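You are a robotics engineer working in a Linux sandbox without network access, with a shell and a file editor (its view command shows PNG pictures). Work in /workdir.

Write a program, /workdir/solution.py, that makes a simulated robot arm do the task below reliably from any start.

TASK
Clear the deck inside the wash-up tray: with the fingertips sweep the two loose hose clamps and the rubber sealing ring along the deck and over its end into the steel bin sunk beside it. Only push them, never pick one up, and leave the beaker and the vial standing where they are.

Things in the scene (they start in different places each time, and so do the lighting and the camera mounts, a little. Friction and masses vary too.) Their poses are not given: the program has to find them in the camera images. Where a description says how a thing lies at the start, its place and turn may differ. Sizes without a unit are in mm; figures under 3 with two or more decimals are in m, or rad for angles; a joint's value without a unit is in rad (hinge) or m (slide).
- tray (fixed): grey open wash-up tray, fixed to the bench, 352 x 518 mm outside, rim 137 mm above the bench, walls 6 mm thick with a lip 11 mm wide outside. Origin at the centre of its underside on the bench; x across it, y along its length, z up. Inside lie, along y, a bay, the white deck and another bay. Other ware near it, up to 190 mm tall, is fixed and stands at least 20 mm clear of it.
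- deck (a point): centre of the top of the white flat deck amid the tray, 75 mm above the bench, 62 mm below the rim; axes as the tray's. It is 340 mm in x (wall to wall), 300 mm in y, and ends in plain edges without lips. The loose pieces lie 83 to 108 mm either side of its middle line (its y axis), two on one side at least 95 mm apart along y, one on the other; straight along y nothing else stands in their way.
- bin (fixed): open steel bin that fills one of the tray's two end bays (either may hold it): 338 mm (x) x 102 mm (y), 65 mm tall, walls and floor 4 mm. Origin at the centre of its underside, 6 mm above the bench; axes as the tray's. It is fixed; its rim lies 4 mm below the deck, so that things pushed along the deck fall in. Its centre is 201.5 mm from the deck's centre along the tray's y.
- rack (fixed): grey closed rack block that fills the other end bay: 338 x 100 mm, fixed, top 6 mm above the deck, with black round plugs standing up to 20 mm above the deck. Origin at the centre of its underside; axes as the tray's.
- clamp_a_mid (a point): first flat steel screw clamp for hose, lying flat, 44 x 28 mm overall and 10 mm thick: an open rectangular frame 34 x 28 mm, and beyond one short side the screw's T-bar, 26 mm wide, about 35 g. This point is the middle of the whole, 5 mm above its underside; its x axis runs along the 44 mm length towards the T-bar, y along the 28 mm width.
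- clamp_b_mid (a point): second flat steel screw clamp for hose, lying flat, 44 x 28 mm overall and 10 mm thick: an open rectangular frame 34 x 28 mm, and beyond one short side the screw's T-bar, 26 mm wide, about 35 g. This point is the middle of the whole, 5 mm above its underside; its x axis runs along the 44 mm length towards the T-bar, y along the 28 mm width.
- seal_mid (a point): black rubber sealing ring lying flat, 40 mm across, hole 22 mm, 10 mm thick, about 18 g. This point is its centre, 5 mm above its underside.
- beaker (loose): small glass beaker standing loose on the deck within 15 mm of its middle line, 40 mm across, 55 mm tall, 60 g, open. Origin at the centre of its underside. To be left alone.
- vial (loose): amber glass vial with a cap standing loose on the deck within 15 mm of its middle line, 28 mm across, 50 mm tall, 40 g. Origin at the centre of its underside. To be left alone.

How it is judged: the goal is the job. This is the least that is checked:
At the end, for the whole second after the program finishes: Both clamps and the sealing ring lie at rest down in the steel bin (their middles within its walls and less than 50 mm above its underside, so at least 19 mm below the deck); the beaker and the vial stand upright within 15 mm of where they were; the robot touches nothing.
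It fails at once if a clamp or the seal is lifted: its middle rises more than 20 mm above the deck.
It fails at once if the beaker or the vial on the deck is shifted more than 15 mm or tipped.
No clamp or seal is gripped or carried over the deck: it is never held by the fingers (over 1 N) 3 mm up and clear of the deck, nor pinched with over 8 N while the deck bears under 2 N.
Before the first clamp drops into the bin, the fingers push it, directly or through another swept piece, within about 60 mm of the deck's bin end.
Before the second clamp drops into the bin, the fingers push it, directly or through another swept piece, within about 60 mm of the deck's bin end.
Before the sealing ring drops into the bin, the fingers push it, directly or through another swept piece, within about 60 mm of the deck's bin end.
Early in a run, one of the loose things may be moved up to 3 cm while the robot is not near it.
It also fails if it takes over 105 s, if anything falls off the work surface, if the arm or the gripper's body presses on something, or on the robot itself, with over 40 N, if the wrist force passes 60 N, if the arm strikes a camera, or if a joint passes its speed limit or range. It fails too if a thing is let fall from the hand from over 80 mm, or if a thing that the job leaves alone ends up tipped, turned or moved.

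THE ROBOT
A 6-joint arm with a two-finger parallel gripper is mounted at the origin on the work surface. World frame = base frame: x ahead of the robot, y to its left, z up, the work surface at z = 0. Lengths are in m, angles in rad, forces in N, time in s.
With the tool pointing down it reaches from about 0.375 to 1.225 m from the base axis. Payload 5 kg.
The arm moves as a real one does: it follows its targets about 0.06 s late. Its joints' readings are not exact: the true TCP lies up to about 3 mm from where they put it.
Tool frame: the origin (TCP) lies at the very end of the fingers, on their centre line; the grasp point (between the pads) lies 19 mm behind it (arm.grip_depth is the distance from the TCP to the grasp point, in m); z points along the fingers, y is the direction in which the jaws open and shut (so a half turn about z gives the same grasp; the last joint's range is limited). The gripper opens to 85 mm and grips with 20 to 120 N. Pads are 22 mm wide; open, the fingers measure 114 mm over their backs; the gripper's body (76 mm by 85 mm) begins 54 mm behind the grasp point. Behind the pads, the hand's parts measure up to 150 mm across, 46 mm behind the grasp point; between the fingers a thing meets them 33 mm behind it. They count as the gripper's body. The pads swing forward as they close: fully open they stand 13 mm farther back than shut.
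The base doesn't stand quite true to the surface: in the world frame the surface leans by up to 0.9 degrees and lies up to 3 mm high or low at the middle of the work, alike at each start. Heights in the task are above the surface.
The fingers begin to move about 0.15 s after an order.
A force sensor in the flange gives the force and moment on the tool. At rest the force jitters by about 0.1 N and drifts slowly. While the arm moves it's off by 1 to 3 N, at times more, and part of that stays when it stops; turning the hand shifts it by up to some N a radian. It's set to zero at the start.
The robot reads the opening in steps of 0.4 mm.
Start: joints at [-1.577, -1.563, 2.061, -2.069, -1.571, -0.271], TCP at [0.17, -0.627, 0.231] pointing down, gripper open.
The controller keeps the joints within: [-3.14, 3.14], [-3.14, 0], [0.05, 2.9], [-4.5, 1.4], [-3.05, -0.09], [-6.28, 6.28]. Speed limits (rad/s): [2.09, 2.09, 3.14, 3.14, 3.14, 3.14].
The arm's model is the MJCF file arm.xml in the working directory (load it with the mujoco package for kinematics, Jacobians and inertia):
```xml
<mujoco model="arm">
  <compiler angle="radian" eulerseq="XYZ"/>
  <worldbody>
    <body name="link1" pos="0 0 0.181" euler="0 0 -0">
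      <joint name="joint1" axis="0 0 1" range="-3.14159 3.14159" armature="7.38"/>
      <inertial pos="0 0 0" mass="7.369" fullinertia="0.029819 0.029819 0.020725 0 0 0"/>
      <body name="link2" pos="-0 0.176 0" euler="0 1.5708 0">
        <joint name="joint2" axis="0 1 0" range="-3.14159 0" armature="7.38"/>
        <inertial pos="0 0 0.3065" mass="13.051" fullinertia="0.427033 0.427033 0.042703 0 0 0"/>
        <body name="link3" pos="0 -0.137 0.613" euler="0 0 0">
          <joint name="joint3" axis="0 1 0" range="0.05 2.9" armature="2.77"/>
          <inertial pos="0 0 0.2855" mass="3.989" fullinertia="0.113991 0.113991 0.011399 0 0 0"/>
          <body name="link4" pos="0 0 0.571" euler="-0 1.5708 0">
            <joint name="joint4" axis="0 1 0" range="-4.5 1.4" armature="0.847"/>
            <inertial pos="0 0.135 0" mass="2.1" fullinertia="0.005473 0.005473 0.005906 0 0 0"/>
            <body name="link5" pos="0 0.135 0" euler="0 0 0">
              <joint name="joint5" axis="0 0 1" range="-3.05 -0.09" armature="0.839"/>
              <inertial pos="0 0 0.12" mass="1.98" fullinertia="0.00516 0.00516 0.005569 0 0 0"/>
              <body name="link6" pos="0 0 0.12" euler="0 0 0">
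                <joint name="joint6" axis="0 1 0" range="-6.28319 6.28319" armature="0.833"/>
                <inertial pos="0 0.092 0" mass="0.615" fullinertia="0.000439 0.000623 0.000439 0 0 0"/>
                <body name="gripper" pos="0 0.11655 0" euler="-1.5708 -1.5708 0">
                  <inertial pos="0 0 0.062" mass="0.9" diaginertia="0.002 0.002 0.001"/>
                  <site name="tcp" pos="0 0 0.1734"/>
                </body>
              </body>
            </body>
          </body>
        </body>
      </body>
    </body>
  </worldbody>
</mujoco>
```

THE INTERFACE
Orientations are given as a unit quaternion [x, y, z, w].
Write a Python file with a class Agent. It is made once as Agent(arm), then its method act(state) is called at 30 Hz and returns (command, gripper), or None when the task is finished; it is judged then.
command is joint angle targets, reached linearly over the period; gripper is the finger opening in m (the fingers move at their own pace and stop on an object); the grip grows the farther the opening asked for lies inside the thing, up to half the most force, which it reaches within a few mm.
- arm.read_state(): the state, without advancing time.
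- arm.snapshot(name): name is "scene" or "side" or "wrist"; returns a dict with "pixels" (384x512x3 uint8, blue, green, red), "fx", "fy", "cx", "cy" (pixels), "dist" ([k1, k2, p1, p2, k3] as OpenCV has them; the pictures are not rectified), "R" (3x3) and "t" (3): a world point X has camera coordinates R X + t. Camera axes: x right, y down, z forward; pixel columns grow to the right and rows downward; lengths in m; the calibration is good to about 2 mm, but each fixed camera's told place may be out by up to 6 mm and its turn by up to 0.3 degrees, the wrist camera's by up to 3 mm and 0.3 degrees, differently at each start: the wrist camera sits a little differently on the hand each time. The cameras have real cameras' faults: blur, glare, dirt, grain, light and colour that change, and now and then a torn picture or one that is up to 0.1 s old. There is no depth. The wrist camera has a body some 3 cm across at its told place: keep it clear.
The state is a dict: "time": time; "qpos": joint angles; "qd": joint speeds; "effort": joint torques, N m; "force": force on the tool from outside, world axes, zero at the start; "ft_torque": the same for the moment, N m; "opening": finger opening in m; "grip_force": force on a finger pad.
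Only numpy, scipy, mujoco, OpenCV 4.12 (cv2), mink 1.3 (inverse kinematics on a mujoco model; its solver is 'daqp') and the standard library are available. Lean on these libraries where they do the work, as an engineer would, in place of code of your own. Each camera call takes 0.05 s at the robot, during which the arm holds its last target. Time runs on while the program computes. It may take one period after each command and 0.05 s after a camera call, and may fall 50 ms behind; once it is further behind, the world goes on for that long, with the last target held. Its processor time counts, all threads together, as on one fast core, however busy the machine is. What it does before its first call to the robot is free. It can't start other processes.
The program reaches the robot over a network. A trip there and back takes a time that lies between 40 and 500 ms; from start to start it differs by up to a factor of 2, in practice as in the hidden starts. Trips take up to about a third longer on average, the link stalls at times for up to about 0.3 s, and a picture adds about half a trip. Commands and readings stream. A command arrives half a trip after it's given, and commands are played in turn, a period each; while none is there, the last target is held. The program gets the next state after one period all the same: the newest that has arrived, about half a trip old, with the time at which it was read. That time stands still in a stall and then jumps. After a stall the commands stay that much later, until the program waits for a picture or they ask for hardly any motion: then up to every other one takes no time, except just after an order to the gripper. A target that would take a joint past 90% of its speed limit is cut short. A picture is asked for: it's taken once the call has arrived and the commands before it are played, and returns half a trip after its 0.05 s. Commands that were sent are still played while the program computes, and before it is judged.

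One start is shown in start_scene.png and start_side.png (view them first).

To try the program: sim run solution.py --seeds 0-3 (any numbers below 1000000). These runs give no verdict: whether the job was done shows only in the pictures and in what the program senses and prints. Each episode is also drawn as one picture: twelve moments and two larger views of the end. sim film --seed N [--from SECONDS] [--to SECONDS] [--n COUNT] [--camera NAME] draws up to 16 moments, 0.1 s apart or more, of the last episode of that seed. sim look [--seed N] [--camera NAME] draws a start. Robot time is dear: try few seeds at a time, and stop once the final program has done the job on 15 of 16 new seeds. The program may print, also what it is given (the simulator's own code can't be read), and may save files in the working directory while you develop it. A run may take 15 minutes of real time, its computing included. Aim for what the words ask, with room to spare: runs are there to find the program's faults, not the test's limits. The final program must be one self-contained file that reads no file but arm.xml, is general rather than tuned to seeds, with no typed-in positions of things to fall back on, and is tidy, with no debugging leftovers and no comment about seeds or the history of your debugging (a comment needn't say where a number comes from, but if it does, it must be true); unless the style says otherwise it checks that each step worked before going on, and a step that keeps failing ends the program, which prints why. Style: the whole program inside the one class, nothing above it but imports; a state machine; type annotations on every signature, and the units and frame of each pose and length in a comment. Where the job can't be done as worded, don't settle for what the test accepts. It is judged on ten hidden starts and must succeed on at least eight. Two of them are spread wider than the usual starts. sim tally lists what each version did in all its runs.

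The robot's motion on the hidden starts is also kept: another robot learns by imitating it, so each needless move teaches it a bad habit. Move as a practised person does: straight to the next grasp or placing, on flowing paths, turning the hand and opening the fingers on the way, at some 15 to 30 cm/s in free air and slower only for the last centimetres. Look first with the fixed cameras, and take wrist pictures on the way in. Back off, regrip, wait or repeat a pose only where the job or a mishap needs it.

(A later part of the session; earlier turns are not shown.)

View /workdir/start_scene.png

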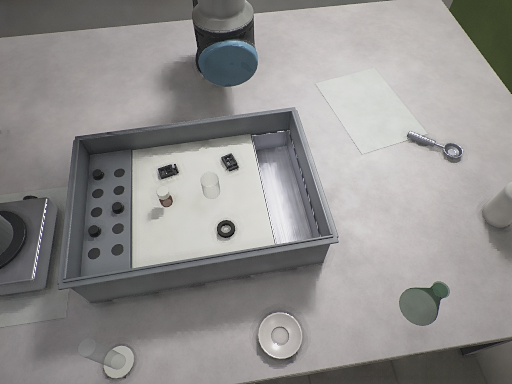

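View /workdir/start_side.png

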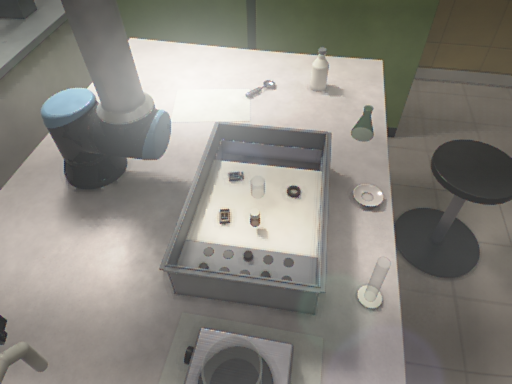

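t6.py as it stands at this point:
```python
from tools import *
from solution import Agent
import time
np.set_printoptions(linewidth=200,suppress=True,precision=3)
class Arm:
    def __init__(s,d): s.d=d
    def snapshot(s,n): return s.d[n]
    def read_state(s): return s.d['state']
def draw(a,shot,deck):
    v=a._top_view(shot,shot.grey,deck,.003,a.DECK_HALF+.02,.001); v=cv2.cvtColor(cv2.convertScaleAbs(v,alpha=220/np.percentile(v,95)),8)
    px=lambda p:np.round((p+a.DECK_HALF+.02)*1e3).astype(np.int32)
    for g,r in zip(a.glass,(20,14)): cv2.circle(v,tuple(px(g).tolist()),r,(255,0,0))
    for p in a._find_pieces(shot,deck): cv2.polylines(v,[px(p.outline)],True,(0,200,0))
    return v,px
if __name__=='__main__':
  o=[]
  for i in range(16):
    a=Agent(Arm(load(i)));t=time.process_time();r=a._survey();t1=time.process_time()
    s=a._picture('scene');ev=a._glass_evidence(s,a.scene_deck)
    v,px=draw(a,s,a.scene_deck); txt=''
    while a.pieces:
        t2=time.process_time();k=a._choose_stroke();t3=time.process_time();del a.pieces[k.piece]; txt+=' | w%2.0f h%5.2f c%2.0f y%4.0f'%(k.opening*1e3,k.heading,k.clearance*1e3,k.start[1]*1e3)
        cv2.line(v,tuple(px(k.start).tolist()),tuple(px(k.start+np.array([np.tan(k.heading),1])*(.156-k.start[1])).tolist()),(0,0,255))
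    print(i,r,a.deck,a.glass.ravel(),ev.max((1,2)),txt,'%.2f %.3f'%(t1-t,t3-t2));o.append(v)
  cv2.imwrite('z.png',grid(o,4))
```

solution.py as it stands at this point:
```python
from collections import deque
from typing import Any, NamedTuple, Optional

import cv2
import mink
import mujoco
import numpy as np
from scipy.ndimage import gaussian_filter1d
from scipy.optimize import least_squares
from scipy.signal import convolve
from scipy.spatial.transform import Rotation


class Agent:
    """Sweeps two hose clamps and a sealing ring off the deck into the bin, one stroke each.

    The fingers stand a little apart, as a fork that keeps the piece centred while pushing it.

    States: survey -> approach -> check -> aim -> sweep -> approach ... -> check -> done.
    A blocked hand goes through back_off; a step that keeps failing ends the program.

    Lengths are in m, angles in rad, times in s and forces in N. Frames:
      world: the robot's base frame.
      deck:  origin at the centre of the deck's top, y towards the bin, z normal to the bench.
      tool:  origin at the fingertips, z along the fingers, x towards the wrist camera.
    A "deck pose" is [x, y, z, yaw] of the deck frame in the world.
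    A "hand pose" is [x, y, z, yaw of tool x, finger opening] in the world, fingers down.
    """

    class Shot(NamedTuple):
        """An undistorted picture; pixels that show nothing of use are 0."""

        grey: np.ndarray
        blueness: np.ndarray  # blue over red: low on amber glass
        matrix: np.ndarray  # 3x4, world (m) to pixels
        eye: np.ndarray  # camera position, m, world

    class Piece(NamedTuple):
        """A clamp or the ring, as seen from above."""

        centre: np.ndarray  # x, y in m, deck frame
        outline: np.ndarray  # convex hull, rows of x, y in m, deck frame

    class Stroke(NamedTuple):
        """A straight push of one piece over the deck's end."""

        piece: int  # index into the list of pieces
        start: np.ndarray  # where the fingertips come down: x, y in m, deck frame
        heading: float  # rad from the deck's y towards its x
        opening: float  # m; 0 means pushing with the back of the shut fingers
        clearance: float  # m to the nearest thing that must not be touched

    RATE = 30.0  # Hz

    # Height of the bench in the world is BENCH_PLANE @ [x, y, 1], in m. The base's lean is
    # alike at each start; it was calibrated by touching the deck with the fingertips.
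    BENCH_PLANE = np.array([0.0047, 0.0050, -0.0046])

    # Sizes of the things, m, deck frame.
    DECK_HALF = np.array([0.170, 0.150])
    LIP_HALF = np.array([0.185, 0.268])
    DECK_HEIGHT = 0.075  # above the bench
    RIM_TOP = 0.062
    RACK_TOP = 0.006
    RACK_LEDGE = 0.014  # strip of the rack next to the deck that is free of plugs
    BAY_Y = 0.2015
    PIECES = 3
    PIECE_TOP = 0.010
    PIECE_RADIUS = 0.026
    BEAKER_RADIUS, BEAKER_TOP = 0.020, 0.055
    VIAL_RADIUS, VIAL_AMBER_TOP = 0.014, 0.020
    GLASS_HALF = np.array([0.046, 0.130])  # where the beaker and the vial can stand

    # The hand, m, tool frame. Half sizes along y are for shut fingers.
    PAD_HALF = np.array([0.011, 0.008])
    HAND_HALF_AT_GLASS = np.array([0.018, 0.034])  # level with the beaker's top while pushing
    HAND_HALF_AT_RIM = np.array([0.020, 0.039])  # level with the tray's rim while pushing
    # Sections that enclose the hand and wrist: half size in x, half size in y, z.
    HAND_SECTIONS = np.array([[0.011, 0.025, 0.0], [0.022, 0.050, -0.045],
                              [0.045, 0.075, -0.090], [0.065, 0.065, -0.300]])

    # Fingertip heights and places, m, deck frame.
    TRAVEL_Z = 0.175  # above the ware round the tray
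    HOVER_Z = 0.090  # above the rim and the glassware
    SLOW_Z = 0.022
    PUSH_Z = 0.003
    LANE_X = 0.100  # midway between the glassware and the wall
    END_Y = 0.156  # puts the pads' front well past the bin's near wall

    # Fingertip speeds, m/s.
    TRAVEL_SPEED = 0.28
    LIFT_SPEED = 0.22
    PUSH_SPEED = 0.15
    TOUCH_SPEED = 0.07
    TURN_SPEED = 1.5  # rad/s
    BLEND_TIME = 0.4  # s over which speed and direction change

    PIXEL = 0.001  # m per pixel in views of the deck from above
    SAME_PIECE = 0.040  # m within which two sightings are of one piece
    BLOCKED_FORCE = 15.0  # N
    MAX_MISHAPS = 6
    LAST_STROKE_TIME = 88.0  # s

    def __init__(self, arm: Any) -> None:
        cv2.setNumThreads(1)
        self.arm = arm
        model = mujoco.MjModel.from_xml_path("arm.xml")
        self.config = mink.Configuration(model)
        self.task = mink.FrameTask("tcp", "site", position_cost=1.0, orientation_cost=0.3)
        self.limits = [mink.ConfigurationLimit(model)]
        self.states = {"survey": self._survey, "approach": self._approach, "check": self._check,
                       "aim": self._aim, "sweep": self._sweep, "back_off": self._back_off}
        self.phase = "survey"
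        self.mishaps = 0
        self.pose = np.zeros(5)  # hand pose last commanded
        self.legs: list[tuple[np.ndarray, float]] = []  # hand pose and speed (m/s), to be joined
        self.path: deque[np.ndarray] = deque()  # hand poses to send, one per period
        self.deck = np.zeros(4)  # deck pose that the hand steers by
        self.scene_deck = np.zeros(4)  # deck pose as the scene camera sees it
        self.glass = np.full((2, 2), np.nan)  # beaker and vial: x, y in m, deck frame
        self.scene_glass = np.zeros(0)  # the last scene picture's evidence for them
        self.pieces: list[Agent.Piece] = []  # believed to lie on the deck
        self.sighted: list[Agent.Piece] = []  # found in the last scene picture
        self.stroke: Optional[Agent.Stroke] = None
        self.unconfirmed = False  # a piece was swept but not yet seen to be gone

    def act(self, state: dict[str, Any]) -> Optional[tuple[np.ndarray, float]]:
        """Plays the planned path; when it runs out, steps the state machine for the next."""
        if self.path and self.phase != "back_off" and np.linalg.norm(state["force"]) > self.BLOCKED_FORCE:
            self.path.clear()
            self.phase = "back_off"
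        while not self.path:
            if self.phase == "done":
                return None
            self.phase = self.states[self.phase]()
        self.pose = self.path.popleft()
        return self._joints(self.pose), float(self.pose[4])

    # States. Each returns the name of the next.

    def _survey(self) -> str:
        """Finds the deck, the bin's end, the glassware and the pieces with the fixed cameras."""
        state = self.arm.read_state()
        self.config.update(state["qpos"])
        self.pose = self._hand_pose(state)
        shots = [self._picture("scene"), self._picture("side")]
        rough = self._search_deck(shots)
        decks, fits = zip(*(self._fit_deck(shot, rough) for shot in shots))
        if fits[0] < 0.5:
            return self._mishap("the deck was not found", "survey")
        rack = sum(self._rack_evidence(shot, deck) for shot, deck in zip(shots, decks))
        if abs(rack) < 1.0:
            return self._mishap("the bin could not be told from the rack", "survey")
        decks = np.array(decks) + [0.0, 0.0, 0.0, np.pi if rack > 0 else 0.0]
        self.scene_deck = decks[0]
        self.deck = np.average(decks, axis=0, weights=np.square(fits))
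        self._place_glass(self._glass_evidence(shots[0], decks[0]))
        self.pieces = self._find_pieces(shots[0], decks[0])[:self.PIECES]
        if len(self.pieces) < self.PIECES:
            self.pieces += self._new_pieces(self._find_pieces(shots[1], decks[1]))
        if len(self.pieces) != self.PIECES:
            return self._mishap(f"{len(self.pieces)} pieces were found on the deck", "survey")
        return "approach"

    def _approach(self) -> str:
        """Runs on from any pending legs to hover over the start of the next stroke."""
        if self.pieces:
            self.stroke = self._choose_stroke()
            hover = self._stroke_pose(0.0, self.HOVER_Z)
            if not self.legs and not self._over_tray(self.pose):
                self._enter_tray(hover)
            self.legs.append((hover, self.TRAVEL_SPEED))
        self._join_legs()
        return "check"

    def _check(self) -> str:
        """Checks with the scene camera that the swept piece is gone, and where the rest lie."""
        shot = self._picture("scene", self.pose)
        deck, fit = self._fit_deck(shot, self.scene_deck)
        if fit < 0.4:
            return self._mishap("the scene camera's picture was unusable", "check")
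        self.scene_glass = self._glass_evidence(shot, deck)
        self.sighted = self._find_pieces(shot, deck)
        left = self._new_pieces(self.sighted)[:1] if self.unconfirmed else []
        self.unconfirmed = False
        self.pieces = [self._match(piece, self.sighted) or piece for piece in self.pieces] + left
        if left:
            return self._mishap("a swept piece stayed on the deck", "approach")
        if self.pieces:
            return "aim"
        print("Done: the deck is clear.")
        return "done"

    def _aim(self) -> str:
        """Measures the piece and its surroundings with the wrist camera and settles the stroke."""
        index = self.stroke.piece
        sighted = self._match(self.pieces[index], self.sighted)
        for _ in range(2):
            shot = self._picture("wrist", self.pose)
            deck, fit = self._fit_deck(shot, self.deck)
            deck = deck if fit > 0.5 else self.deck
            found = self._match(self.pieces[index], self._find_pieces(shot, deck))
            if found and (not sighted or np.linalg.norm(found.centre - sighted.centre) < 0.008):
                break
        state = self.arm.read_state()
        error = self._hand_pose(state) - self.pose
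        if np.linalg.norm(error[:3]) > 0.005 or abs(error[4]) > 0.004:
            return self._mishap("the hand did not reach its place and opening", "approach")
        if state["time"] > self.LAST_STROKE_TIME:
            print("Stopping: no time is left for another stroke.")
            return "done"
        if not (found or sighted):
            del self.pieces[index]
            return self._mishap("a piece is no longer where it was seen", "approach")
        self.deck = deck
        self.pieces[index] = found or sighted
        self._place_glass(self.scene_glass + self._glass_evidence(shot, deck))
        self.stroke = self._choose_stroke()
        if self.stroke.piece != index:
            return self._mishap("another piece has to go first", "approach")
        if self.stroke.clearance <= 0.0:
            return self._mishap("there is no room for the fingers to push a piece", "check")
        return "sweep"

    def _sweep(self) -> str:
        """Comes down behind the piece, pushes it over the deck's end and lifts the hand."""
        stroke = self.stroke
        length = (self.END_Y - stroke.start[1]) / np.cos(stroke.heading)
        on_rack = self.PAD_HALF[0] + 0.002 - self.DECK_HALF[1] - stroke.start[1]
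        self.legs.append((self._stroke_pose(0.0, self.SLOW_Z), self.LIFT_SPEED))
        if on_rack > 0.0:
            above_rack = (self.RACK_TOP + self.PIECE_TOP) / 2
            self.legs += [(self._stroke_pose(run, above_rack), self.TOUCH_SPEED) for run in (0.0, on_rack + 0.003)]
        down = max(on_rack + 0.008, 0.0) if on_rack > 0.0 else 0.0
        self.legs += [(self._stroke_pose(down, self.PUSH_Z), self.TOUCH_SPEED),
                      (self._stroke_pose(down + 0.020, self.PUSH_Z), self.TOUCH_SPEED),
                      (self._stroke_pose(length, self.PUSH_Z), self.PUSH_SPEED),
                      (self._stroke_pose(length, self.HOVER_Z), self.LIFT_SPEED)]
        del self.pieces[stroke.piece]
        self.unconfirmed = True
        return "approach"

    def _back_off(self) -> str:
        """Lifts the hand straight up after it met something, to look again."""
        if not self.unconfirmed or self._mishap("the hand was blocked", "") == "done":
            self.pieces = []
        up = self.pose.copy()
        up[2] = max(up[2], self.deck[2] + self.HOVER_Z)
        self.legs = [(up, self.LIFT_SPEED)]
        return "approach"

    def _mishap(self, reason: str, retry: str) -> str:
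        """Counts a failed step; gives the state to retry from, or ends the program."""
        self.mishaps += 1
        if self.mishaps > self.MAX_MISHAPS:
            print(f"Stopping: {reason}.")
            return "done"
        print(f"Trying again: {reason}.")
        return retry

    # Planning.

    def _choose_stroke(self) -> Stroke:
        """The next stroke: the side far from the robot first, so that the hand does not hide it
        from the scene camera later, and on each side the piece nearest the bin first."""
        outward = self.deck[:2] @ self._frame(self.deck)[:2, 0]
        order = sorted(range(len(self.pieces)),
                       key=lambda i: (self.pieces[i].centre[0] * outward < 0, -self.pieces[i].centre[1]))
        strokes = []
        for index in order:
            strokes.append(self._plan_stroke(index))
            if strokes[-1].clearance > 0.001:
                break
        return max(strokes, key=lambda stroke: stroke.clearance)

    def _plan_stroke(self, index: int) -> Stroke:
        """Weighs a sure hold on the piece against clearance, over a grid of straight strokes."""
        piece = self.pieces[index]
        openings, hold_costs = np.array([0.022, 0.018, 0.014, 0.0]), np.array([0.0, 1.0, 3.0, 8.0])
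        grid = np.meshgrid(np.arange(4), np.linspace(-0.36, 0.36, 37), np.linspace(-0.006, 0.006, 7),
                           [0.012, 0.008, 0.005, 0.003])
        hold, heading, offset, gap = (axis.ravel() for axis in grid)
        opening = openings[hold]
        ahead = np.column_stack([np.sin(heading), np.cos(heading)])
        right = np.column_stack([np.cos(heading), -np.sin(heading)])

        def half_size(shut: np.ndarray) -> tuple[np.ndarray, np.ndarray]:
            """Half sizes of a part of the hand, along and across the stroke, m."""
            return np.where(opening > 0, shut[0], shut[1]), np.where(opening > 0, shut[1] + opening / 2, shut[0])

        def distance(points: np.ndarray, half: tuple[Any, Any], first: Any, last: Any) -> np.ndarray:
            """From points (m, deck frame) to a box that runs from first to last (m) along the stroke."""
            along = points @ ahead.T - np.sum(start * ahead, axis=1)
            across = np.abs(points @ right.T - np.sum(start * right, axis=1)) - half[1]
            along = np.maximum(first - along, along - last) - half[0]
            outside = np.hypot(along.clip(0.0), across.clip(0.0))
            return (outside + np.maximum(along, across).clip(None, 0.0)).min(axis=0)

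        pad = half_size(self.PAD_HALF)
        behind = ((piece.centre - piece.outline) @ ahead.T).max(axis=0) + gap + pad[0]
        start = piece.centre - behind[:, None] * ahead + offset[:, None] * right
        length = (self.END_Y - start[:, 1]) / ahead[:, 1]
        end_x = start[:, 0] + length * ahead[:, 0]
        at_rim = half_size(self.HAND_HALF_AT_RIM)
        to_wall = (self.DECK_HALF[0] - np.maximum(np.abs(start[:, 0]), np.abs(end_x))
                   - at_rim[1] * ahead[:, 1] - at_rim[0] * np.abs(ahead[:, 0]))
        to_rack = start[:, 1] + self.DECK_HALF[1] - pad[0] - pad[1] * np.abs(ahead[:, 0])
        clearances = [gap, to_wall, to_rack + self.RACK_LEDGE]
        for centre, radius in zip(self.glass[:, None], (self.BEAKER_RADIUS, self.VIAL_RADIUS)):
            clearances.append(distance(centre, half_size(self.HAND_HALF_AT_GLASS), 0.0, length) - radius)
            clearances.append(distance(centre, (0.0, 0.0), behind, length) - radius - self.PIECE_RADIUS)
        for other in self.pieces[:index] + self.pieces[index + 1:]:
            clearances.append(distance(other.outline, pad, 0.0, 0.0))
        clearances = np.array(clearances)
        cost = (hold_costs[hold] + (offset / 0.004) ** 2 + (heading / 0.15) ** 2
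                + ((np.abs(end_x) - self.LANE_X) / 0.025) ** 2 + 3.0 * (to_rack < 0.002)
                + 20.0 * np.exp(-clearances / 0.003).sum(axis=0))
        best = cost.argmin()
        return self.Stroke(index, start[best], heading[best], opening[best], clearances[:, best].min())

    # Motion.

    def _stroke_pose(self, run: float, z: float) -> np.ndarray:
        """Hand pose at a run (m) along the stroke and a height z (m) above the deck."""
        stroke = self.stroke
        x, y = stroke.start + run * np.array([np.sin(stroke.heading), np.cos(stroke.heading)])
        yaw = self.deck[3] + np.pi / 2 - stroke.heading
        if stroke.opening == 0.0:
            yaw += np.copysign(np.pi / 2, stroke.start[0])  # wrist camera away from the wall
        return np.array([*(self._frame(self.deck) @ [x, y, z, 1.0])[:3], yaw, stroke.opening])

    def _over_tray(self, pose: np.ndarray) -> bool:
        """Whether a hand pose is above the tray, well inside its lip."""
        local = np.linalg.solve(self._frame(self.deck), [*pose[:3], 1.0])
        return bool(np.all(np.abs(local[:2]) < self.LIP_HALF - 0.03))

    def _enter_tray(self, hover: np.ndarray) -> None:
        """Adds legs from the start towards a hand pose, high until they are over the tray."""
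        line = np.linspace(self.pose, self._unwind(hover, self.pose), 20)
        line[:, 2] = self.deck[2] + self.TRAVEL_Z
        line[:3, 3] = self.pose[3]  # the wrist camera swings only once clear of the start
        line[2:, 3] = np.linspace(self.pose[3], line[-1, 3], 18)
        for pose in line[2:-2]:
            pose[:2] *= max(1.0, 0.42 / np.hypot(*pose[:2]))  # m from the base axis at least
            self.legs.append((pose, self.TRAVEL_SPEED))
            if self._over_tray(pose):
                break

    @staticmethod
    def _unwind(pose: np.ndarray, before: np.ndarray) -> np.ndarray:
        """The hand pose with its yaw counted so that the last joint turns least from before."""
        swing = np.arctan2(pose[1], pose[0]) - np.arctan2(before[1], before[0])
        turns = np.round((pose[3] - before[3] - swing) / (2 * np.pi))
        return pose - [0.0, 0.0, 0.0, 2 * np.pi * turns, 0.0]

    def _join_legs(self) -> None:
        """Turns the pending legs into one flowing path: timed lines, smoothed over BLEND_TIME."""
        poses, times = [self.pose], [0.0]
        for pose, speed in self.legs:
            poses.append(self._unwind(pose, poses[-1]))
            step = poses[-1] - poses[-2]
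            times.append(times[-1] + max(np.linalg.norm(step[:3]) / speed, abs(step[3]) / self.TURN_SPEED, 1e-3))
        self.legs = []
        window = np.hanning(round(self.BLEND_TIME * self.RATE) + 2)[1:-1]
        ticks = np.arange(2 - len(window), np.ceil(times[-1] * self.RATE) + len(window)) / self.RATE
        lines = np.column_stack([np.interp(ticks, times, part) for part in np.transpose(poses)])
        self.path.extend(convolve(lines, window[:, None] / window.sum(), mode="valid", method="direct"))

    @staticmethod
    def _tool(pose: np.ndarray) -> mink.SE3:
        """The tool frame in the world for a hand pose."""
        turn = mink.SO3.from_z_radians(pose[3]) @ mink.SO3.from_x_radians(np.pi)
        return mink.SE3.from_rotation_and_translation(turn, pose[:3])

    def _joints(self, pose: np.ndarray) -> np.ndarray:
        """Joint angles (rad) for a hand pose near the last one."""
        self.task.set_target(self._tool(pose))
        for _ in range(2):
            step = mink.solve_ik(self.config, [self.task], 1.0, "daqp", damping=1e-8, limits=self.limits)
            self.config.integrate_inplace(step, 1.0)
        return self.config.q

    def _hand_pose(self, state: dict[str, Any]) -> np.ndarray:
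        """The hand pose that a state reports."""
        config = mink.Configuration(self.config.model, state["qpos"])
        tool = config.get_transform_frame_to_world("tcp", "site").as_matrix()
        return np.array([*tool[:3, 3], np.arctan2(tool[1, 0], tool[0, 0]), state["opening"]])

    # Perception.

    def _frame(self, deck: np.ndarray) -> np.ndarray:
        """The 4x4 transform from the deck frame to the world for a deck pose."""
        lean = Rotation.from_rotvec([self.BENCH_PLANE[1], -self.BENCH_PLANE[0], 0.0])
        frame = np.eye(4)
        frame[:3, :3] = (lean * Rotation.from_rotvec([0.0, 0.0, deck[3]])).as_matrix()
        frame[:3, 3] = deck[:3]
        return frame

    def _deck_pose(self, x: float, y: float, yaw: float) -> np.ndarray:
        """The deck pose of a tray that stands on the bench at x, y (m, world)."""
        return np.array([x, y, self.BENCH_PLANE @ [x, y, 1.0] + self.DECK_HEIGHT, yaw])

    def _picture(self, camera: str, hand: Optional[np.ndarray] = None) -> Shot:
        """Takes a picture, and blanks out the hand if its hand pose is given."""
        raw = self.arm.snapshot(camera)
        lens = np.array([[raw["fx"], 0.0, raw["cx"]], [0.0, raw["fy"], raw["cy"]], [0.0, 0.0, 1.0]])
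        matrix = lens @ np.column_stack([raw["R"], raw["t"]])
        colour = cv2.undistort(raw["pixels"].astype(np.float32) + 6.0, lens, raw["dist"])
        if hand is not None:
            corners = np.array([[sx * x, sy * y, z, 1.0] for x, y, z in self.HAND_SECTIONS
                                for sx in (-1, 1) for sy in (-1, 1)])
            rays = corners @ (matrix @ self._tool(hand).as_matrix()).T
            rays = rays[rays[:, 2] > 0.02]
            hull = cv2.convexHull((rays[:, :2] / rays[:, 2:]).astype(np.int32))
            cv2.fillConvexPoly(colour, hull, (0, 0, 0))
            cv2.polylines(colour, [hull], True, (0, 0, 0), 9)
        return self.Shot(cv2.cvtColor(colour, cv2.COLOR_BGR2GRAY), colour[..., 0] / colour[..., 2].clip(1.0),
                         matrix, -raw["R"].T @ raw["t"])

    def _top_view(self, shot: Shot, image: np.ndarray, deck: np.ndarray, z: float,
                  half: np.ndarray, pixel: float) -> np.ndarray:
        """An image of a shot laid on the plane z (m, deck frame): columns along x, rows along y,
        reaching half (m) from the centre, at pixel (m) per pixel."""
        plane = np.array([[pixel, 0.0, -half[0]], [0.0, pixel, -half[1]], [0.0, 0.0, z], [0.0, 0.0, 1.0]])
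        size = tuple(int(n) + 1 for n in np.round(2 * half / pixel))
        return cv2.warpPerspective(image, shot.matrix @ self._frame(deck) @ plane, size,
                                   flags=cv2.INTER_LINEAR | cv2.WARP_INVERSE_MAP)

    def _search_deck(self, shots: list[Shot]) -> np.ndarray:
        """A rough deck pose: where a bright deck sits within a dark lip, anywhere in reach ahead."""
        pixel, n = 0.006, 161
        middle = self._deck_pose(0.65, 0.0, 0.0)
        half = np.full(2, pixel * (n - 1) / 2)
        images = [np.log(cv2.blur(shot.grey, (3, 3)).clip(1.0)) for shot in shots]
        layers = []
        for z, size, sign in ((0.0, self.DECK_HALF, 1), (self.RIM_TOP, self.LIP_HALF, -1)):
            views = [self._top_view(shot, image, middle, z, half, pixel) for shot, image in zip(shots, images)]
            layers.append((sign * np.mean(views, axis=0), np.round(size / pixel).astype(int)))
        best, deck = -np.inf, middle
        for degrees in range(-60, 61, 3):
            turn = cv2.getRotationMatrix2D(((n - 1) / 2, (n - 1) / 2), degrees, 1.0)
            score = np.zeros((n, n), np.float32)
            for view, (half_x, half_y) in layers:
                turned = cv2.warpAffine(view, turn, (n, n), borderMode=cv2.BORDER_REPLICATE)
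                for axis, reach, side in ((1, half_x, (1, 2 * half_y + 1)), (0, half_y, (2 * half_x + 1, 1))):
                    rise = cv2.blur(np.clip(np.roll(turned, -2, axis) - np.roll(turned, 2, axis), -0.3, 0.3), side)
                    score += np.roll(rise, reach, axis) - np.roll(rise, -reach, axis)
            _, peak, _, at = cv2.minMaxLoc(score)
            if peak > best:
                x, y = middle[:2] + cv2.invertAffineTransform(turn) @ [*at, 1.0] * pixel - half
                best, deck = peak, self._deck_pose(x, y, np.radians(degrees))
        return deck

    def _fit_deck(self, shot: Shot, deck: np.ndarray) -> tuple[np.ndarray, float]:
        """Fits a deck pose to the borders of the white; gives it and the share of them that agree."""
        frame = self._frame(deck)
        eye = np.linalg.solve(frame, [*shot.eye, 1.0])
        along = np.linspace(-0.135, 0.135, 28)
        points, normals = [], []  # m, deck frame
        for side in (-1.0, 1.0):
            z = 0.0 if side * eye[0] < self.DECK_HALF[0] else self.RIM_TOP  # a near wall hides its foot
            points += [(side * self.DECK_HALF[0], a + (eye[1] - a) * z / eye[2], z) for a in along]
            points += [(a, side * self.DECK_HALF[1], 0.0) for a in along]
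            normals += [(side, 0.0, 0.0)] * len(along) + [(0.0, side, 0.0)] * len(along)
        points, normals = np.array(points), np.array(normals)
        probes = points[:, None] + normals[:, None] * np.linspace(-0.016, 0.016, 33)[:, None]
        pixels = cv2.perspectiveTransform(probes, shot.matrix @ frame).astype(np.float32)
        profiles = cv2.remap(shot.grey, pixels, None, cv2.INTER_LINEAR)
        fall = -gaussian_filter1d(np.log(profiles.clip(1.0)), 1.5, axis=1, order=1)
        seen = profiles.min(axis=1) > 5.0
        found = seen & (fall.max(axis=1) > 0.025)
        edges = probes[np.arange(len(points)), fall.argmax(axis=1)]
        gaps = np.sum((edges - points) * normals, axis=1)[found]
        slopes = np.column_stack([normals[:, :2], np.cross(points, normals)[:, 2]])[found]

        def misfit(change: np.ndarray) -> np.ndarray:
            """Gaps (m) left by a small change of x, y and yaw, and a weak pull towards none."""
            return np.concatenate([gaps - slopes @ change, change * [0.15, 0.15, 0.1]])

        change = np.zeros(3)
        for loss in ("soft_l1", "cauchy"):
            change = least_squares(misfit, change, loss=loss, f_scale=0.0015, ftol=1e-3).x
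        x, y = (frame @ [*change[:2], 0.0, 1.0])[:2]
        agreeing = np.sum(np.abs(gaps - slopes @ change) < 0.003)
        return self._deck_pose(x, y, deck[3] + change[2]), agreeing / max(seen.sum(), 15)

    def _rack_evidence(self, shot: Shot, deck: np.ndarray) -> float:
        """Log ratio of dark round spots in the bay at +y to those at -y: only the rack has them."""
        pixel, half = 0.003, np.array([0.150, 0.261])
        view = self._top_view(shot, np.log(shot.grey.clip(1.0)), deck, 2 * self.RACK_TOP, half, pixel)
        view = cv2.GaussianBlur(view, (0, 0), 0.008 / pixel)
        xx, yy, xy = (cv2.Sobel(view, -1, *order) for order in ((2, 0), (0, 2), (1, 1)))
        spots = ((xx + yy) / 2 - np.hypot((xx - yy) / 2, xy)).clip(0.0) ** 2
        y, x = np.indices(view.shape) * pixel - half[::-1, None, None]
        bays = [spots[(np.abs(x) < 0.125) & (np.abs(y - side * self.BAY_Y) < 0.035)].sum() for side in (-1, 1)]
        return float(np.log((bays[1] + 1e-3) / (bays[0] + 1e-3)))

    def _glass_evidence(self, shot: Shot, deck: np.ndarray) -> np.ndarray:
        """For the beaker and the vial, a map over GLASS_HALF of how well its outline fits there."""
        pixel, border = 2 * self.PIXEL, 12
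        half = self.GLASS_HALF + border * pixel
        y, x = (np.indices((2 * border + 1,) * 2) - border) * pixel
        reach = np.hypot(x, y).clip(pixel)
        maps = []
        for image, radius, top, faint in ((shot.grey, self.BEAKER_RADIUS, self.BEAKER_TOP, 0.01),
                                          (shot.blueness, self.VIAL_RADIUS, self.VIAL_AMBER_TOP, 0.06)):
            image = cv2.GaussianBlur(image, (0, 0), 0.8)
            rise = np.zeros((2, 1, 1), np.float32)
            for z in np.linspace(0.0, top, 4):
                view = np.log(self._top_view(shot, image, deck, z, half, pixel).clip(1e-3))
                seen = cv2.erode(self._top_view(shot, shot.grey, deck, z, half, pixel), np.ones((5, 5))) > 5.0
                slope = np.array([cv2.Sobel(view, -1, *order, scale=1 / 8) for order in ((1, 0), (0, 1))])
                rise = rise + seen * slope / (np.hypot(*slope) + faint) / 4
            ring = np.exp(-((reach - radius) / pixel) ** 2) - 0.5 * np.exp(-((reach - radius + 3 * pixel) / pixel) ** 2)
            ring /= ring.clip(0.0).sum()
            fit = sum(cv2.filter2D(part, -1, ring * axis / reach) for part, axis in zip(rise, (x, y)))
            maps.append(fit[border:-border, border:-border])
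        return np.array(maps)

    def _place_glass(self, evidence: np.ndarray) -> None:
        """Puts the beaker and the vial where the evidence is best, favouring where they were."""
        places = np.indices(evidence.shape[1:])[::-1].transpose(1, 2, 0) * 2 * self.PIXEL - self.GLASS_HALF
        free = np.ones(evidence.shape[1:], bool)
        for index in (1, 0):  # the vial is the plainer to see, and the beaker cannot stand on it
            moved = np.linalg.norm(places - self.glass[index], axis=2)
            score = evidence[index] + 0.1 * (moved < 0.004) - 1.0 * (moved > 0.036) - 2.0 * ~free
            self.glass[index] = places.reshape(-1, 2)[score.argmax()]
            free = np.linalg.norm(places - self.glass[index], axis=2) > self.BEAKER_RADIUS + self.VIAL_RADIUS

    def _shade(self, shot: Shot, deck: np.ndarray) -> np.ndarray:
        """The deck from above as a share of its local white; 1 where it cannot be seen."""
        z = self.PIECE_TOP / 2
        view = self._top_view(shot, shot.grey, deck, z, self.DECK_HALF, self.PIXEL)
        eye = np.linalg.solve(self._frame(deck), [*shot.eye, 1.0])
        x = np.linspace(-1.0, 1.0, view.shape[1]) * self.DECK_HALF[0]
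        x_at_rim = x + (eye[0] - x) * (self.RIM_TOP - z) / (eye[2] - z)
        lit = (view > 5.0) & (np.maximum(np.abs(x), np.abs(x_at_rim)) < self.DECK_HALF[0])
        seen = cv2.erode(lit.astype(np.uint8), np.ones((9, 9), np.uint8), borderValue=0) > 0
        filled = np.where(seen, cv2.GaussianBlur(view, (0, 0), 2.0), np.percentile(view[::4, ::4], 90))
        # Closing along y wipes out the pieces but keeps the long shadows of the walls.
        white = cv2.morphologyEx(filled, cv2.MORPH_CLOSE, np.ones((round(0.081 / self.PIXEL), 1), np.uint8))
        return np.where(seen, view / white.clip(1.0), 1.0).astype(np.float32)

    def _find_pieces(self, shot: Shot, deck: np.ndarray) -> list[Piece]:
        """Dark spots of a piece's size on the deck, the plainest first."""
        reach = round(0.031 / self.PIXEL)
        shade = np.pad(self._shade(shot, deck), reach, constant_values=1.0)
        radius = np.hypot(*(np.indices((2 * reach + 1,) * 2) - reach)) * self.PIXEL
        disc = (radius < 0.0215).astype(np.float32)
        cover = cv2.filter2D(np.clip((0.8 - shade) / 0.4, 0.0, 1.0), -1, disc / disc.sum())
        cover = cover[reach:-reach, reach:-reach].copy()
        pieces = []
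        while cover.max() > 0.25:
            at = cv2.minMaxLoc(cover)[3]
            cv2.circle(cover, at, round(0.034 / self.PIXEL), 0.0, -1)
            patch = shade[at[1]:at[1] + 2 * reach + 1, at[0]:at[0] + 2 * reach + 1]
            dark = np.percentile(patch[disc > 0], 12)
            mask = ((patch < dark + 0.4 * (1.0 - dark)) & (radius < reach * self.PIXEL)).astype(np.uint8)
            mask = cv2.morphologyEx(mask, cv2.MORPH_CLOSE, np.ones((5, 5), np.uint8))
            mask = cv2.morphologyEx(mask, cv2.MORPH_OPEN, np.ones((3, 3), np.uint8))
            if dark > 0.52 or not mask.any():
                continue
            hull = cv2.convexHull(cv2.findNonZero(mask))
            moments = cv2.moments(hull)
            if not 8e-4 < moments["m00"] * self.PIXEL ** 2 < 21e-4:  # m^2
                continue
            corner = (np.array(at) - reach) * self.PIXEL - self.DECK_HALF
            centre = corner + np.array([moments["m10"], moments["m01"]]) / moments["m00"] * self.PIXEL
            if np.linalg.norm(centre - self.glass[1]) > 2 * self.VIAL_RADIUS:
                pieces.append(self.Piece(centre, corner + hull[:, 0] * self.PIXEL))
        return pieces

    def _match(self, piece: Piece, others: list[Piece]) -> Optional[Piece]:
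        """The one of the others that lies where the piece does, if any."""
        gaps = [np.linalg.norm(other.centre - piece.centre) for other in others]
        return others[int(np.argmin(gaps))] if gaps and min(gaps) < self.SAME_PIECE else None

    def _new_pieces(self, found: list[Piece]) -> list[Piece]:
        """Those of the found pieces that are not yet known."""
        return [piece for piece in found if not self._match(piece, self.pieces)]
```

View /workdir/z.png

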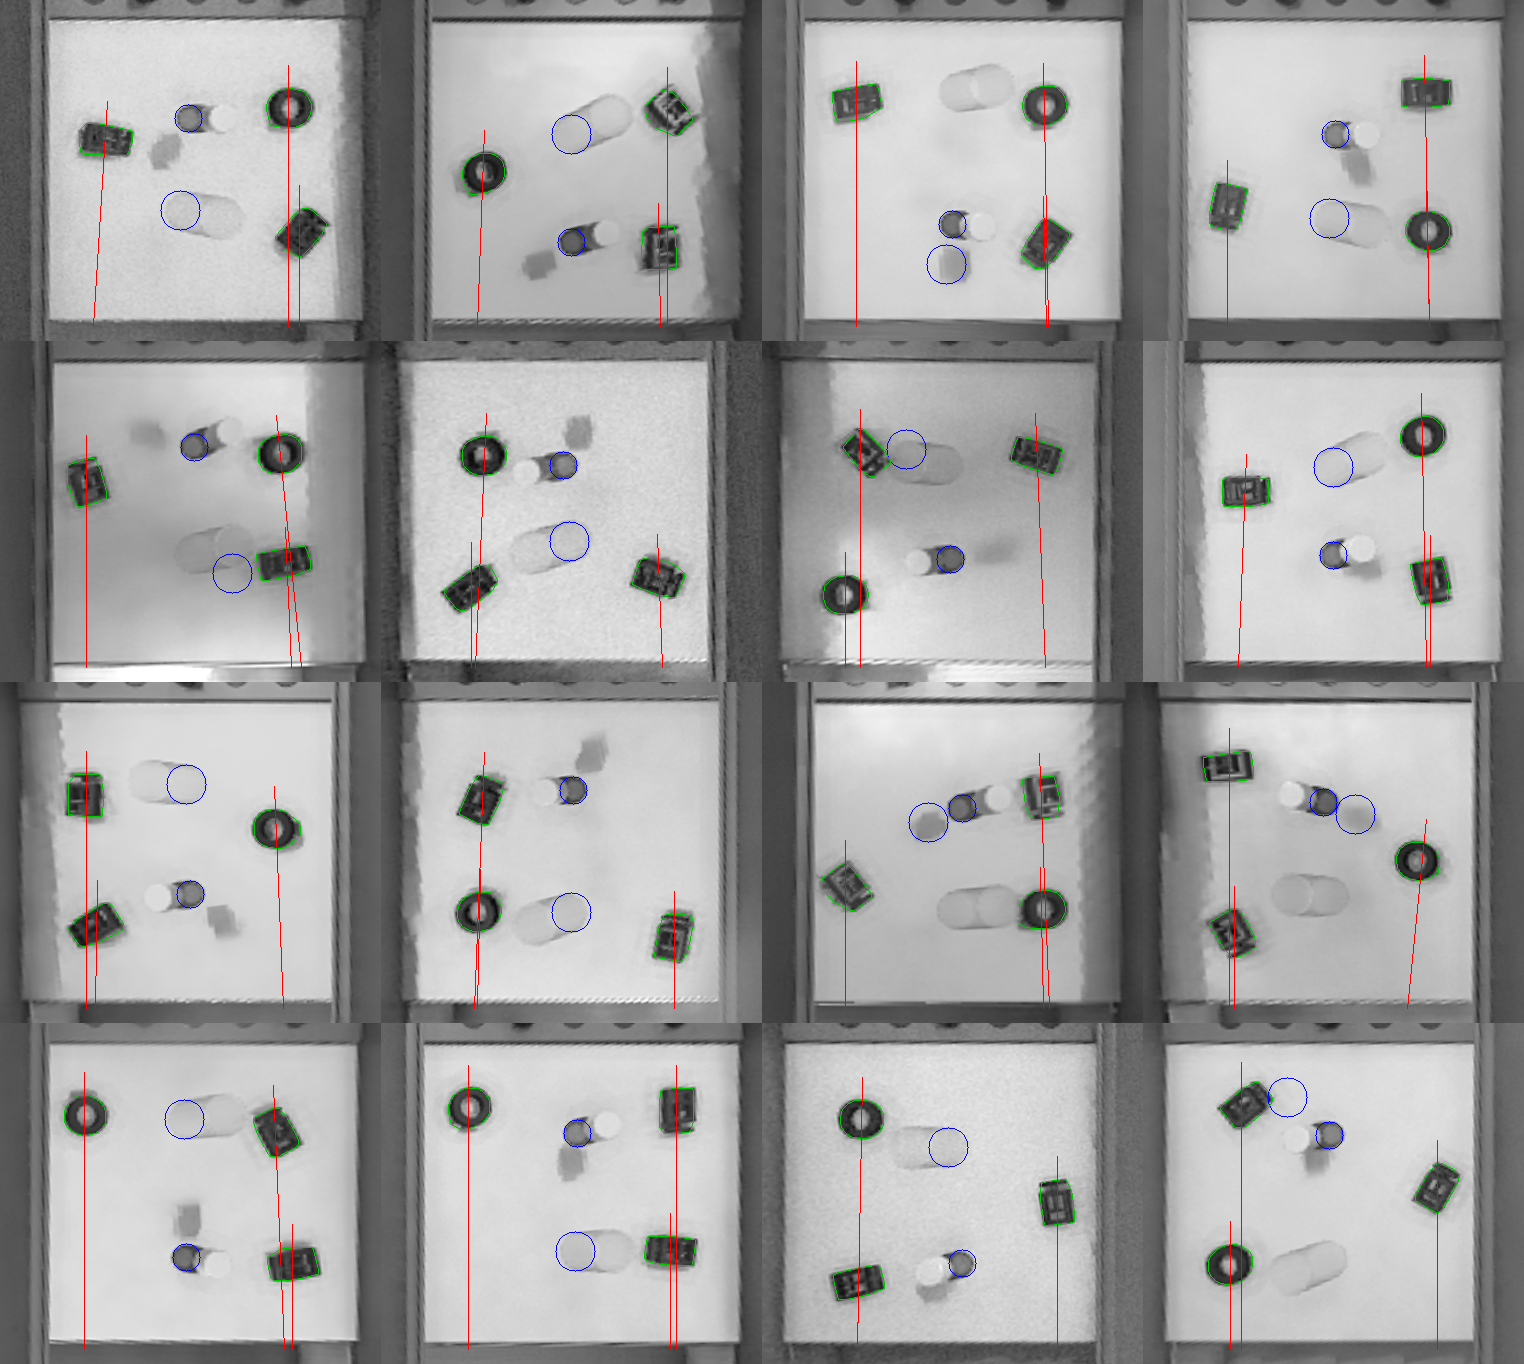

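```bash
cd /workdir; python - <<'E'
s=open('solution.py').read()
i=s.index("    def _glass_evidence"); j=s.index("    def _shade")
s=s[:i]+'''    def _glass_evidence(self, shot: Shot, deck: np.ndarray) -> np.ndarray:
        """For the beaker and the vial, how well the silhouette fits at each of glass_places."""
        frame = self._frame(deck)
        to_eye = np.linalg.solve(frame, [*shot.eye, 1.0])[:2] - self.glass_places
        # Round the silhouette: the foot's near half, the top's far half and the two flanks.
        arc, flank = np.linspace(-1.3, 1.3, 7), np.linspace(0.1, 0.9, 5)
        angles = np.concatenate([arc, arc + np.pi, np.repeat([-np.pi / 2, np.pi / 2], len(flank))])
        levels = np.concatenate([np.repeat([0.0, 1.0], len(arc)), flank, flank])
        angles = (angles + np.arctan2(to_eye[:, 1:], to_eye[:, :1])).astype(np.float32)
        outward = np.stack([np.cos(angles), np.sin(angles)], axis=2)
        points = np.empty((*angles.shape, 3), np.float32)  # m, deck frame
        scores = []
        for image, radius, top, plain, too_strong in (
                (shot.grey, self.BEAKER_RADIUS, self.BEAKER_TOP, 0.05, 0.3),
                (shot.blueness, self.VIAL_RADIUS, self.VIAL_AMBER_TOP, 0.25, np.inf)):
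            image = cv2.GaussianBlur(np.where(shot.grey > 5.0, np.log(image.clip(1e-3)), np.nan), (3, 3), 0.6)
            sides = []
            for reach in (radius + 0.003, radius - 0.002):
                points[..., :2] = self.glass_places[:, None] + reach * outward
                points[..., 2] = top * levels
                pixels = cv2.perspectiveTransform(points, shot.matrix @ frame)
                sides.append(cv2.remap(image, pixels, None, cv2.INTER_LINEAR, borderValue=np.nan))
            step = sides[0] - sides[1]
            scores.append(np.where(np.abs(step) < too_strong, np.clip(step / plain, -1.0, 1.0), 0.0).mean(axis=1))
        return np.array(scores)

    def _place_glass(self, evidence: np.ndarray) -> None:
        """Puts the beaker and the vial where the evidence is best, favouring where they were."""
        for index, score in enumerate(evidence):
            moved = np.linalg.norm(self.glass_places - self.glass[index], axis=1)
            self.glass[index] = self.glass_places[np.argmax(score + 0.2 * (moved < 0.005) - (moved > 0.036))]

'''+s[j:]
s=s.replace("""        self.scene_glass = np.zeros(0)""","""        x, y = (np.arange(-half, half + 1e-6, 0.003) for half in self.GLASS_HALF)
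        self.glass_places = np.stack(np.meshgrid(x, y), axis=2).reshape(-1, 2).astype(np.float32)
        self.scene_glass = np.zeros(0)""").replace("[0.046, 0.130]","[0.045, 0.120]")
open('solution.py','w').write(s)
s=open('t6.py').read()
s=s.replace("ev.max((1,2))","ev.max(1),[round(float(e[np.linalg.norm(a.glass_places-g,axis=1)>.012].max()),2) for e,g in zip(ev,a.glass)]")
open('t6.py','w').write(s)
E
python t6.py
```

View /workdir/z.png

```text
0 approach [ 0.552 -0.098  0.073  3.072] [-0.003  0.042  0.    -0.051] [0.936 0.442] [0.44, 0.25]  | w22 h-0.04 c12 y -70 | w22 h 0.00 c11 y  15 | w22 h 0.00 c12 y-105 0.24 0.003
1 approach [0.519 0.107 0.073 3.203] [ 0.003 -0.036  0.003  0.072] [0.935 0.411] [0.58, 0.29]  | w22 h-0.04 c12 y -40 | w22 h 0.02 c12 y  33 | w22 h 0.00 c12 y-103 0.26 0.006
2 approach [ 0.597 -0.016  0.073  3.083] [ 0.006 -0.078  0.003  0.054] [0.95  0.713] [0.4, 0.35]  | w22 h 0.00 c12 y-109 | w22 h 0.02 c12 y  26 | w22 h 0.02 c12 y-107 0.30 0.005
3 approach [ 0.593 -0.1    0.073  3.153] [ 0.003  0.051  0.006 -0.036] [0.846 0.703] [0.44, 0.39]  | w22 h 0.00 c12 y -10 | w22 h 0.02 c12 y  18 | w22 h 0.02 c12 y-115 0.30 0.005
4 approach [0.546 0.112 0.074 3.082] [ 0.     0.042  0.006 -0.066] [0.747 0.499] [0.57, 0.34]  | w22 h 0.00 c12 y -76 | w22 h 0.02 c12 y  12 | w22 h 0.02 c12 y-100 0.31 0.006
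5 approach [ 0.519  0.09   0.073 -0.027] [ 0.     0.03  -0.012 -0.045] [0.925 0.355] [0.42, 0.24]  | w22 h 0.02 c12 y  23 | w22 h 0.00 c12 y  31 | w22 h-0.04 c12 y -98 0.26 0.005
6 approach [ 0.567 -0.033  0.073 -0.02 ] [-0.012 -0.048 -0.003  0.048] [0.795 0.475] [0.57, 0.23]  | w22 h 0.04 c12 y -98 | w22 h 0.00 c12 y  41 | w22 h-0.04 c11 y-105 0.35 0.005
7 approach [0.606 0.084 0.074 3.101] [ 0.    -0.045  0.     0.045] [0.858 0.456] [0.55, 0.19]  | w22 h-0.04 c12 y -57 | w22 h 0.00 c12 y  24 | w22 h 0.02 c12 y-118 0.40 0.006
8 approach [ 0.566 -0.043  0.073  0.038] [-0.006 -0.069 -0.003  0.042] [0.854 0.645] [0.47, 0.36]  | w22 h 0.04 c12 y -66 | w22 h-0.02 c12 y  28 | w22 h 0.00 c12 y-101 0.44 0.006
9 approach [0.587 0.01  0.073 0.04 ] [-0.006  0.06   0.    -0.063] [0.92  0.541] [0.49, 0.26]  | w22 h 0.00 c12 y  39 | w22 h-0.02 c12 y  17 | w22 h-0.04 c12 y-100 0.44 0.005
10 approach [0.531 0.064 0.073 3.089] [ 0.006  0.057  0.012 -0.045] [0.792 0.29 ] [0.57, 0.21]  | w22 h 0.00 c12 y -12 | w22 h 0.02 c12 y  15 | w22 h 0.04 c12 y -99 0.36 0.003
11 approach [ 0.521 -0.099  0.072 -0.061] [-0.003  0.045 -0.012 -0.051] [0.908 0.514] [0.67, 0.33]  | w22 h 0.04 c12 y -33 | w22 h 0.00 c12 y  34 | w22 h 0.00 c12 y-124 0.32 0.004
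12 approach [ 0.573 -0.048  0.073  3.096] [-0.003 -0.075  0.     0.066] [0.801 0.392] [0.48, 0.3]  | w22 h 0.00 c12 y-121 | w22 h 0.00 c12 y  31 | w22 h 0.04 c12 y-108 0.33 0.005
13 approach [0.593 0.021 0.073 3.106] [ 0.009  0.057  0.006 -0.06 ] [0.869 0.502] [0.51, 0.22]  | w22 h 0.00 c12 y-128 | w22 h 0.00 c12 y  20 | w22 h 0.00 c12 y-128 0.34 0.005
14 approach [ 0.538 -0.021  0.073  0.053] [-0.006 -0.045  0.006  0.072] [0.861 0.592] [0.47, 0.38]  | w22 h 0.00 c12 y -37 | w22 h-0.02 c12 y  49 | w22 h-0.02 c12 y-116 0.35 0.005
15 approach [ 0.543  0.086  0.073 -0.067] [-0.006  0.066 -0.006 -0.057] [0.776 0.341] [0.43, 0.25]  | w22 h 0.00 c12 y -53 | w22 h 0.00 c12 y  28 | w22 h-0.04 c12 y-134 0.35 0.004
```

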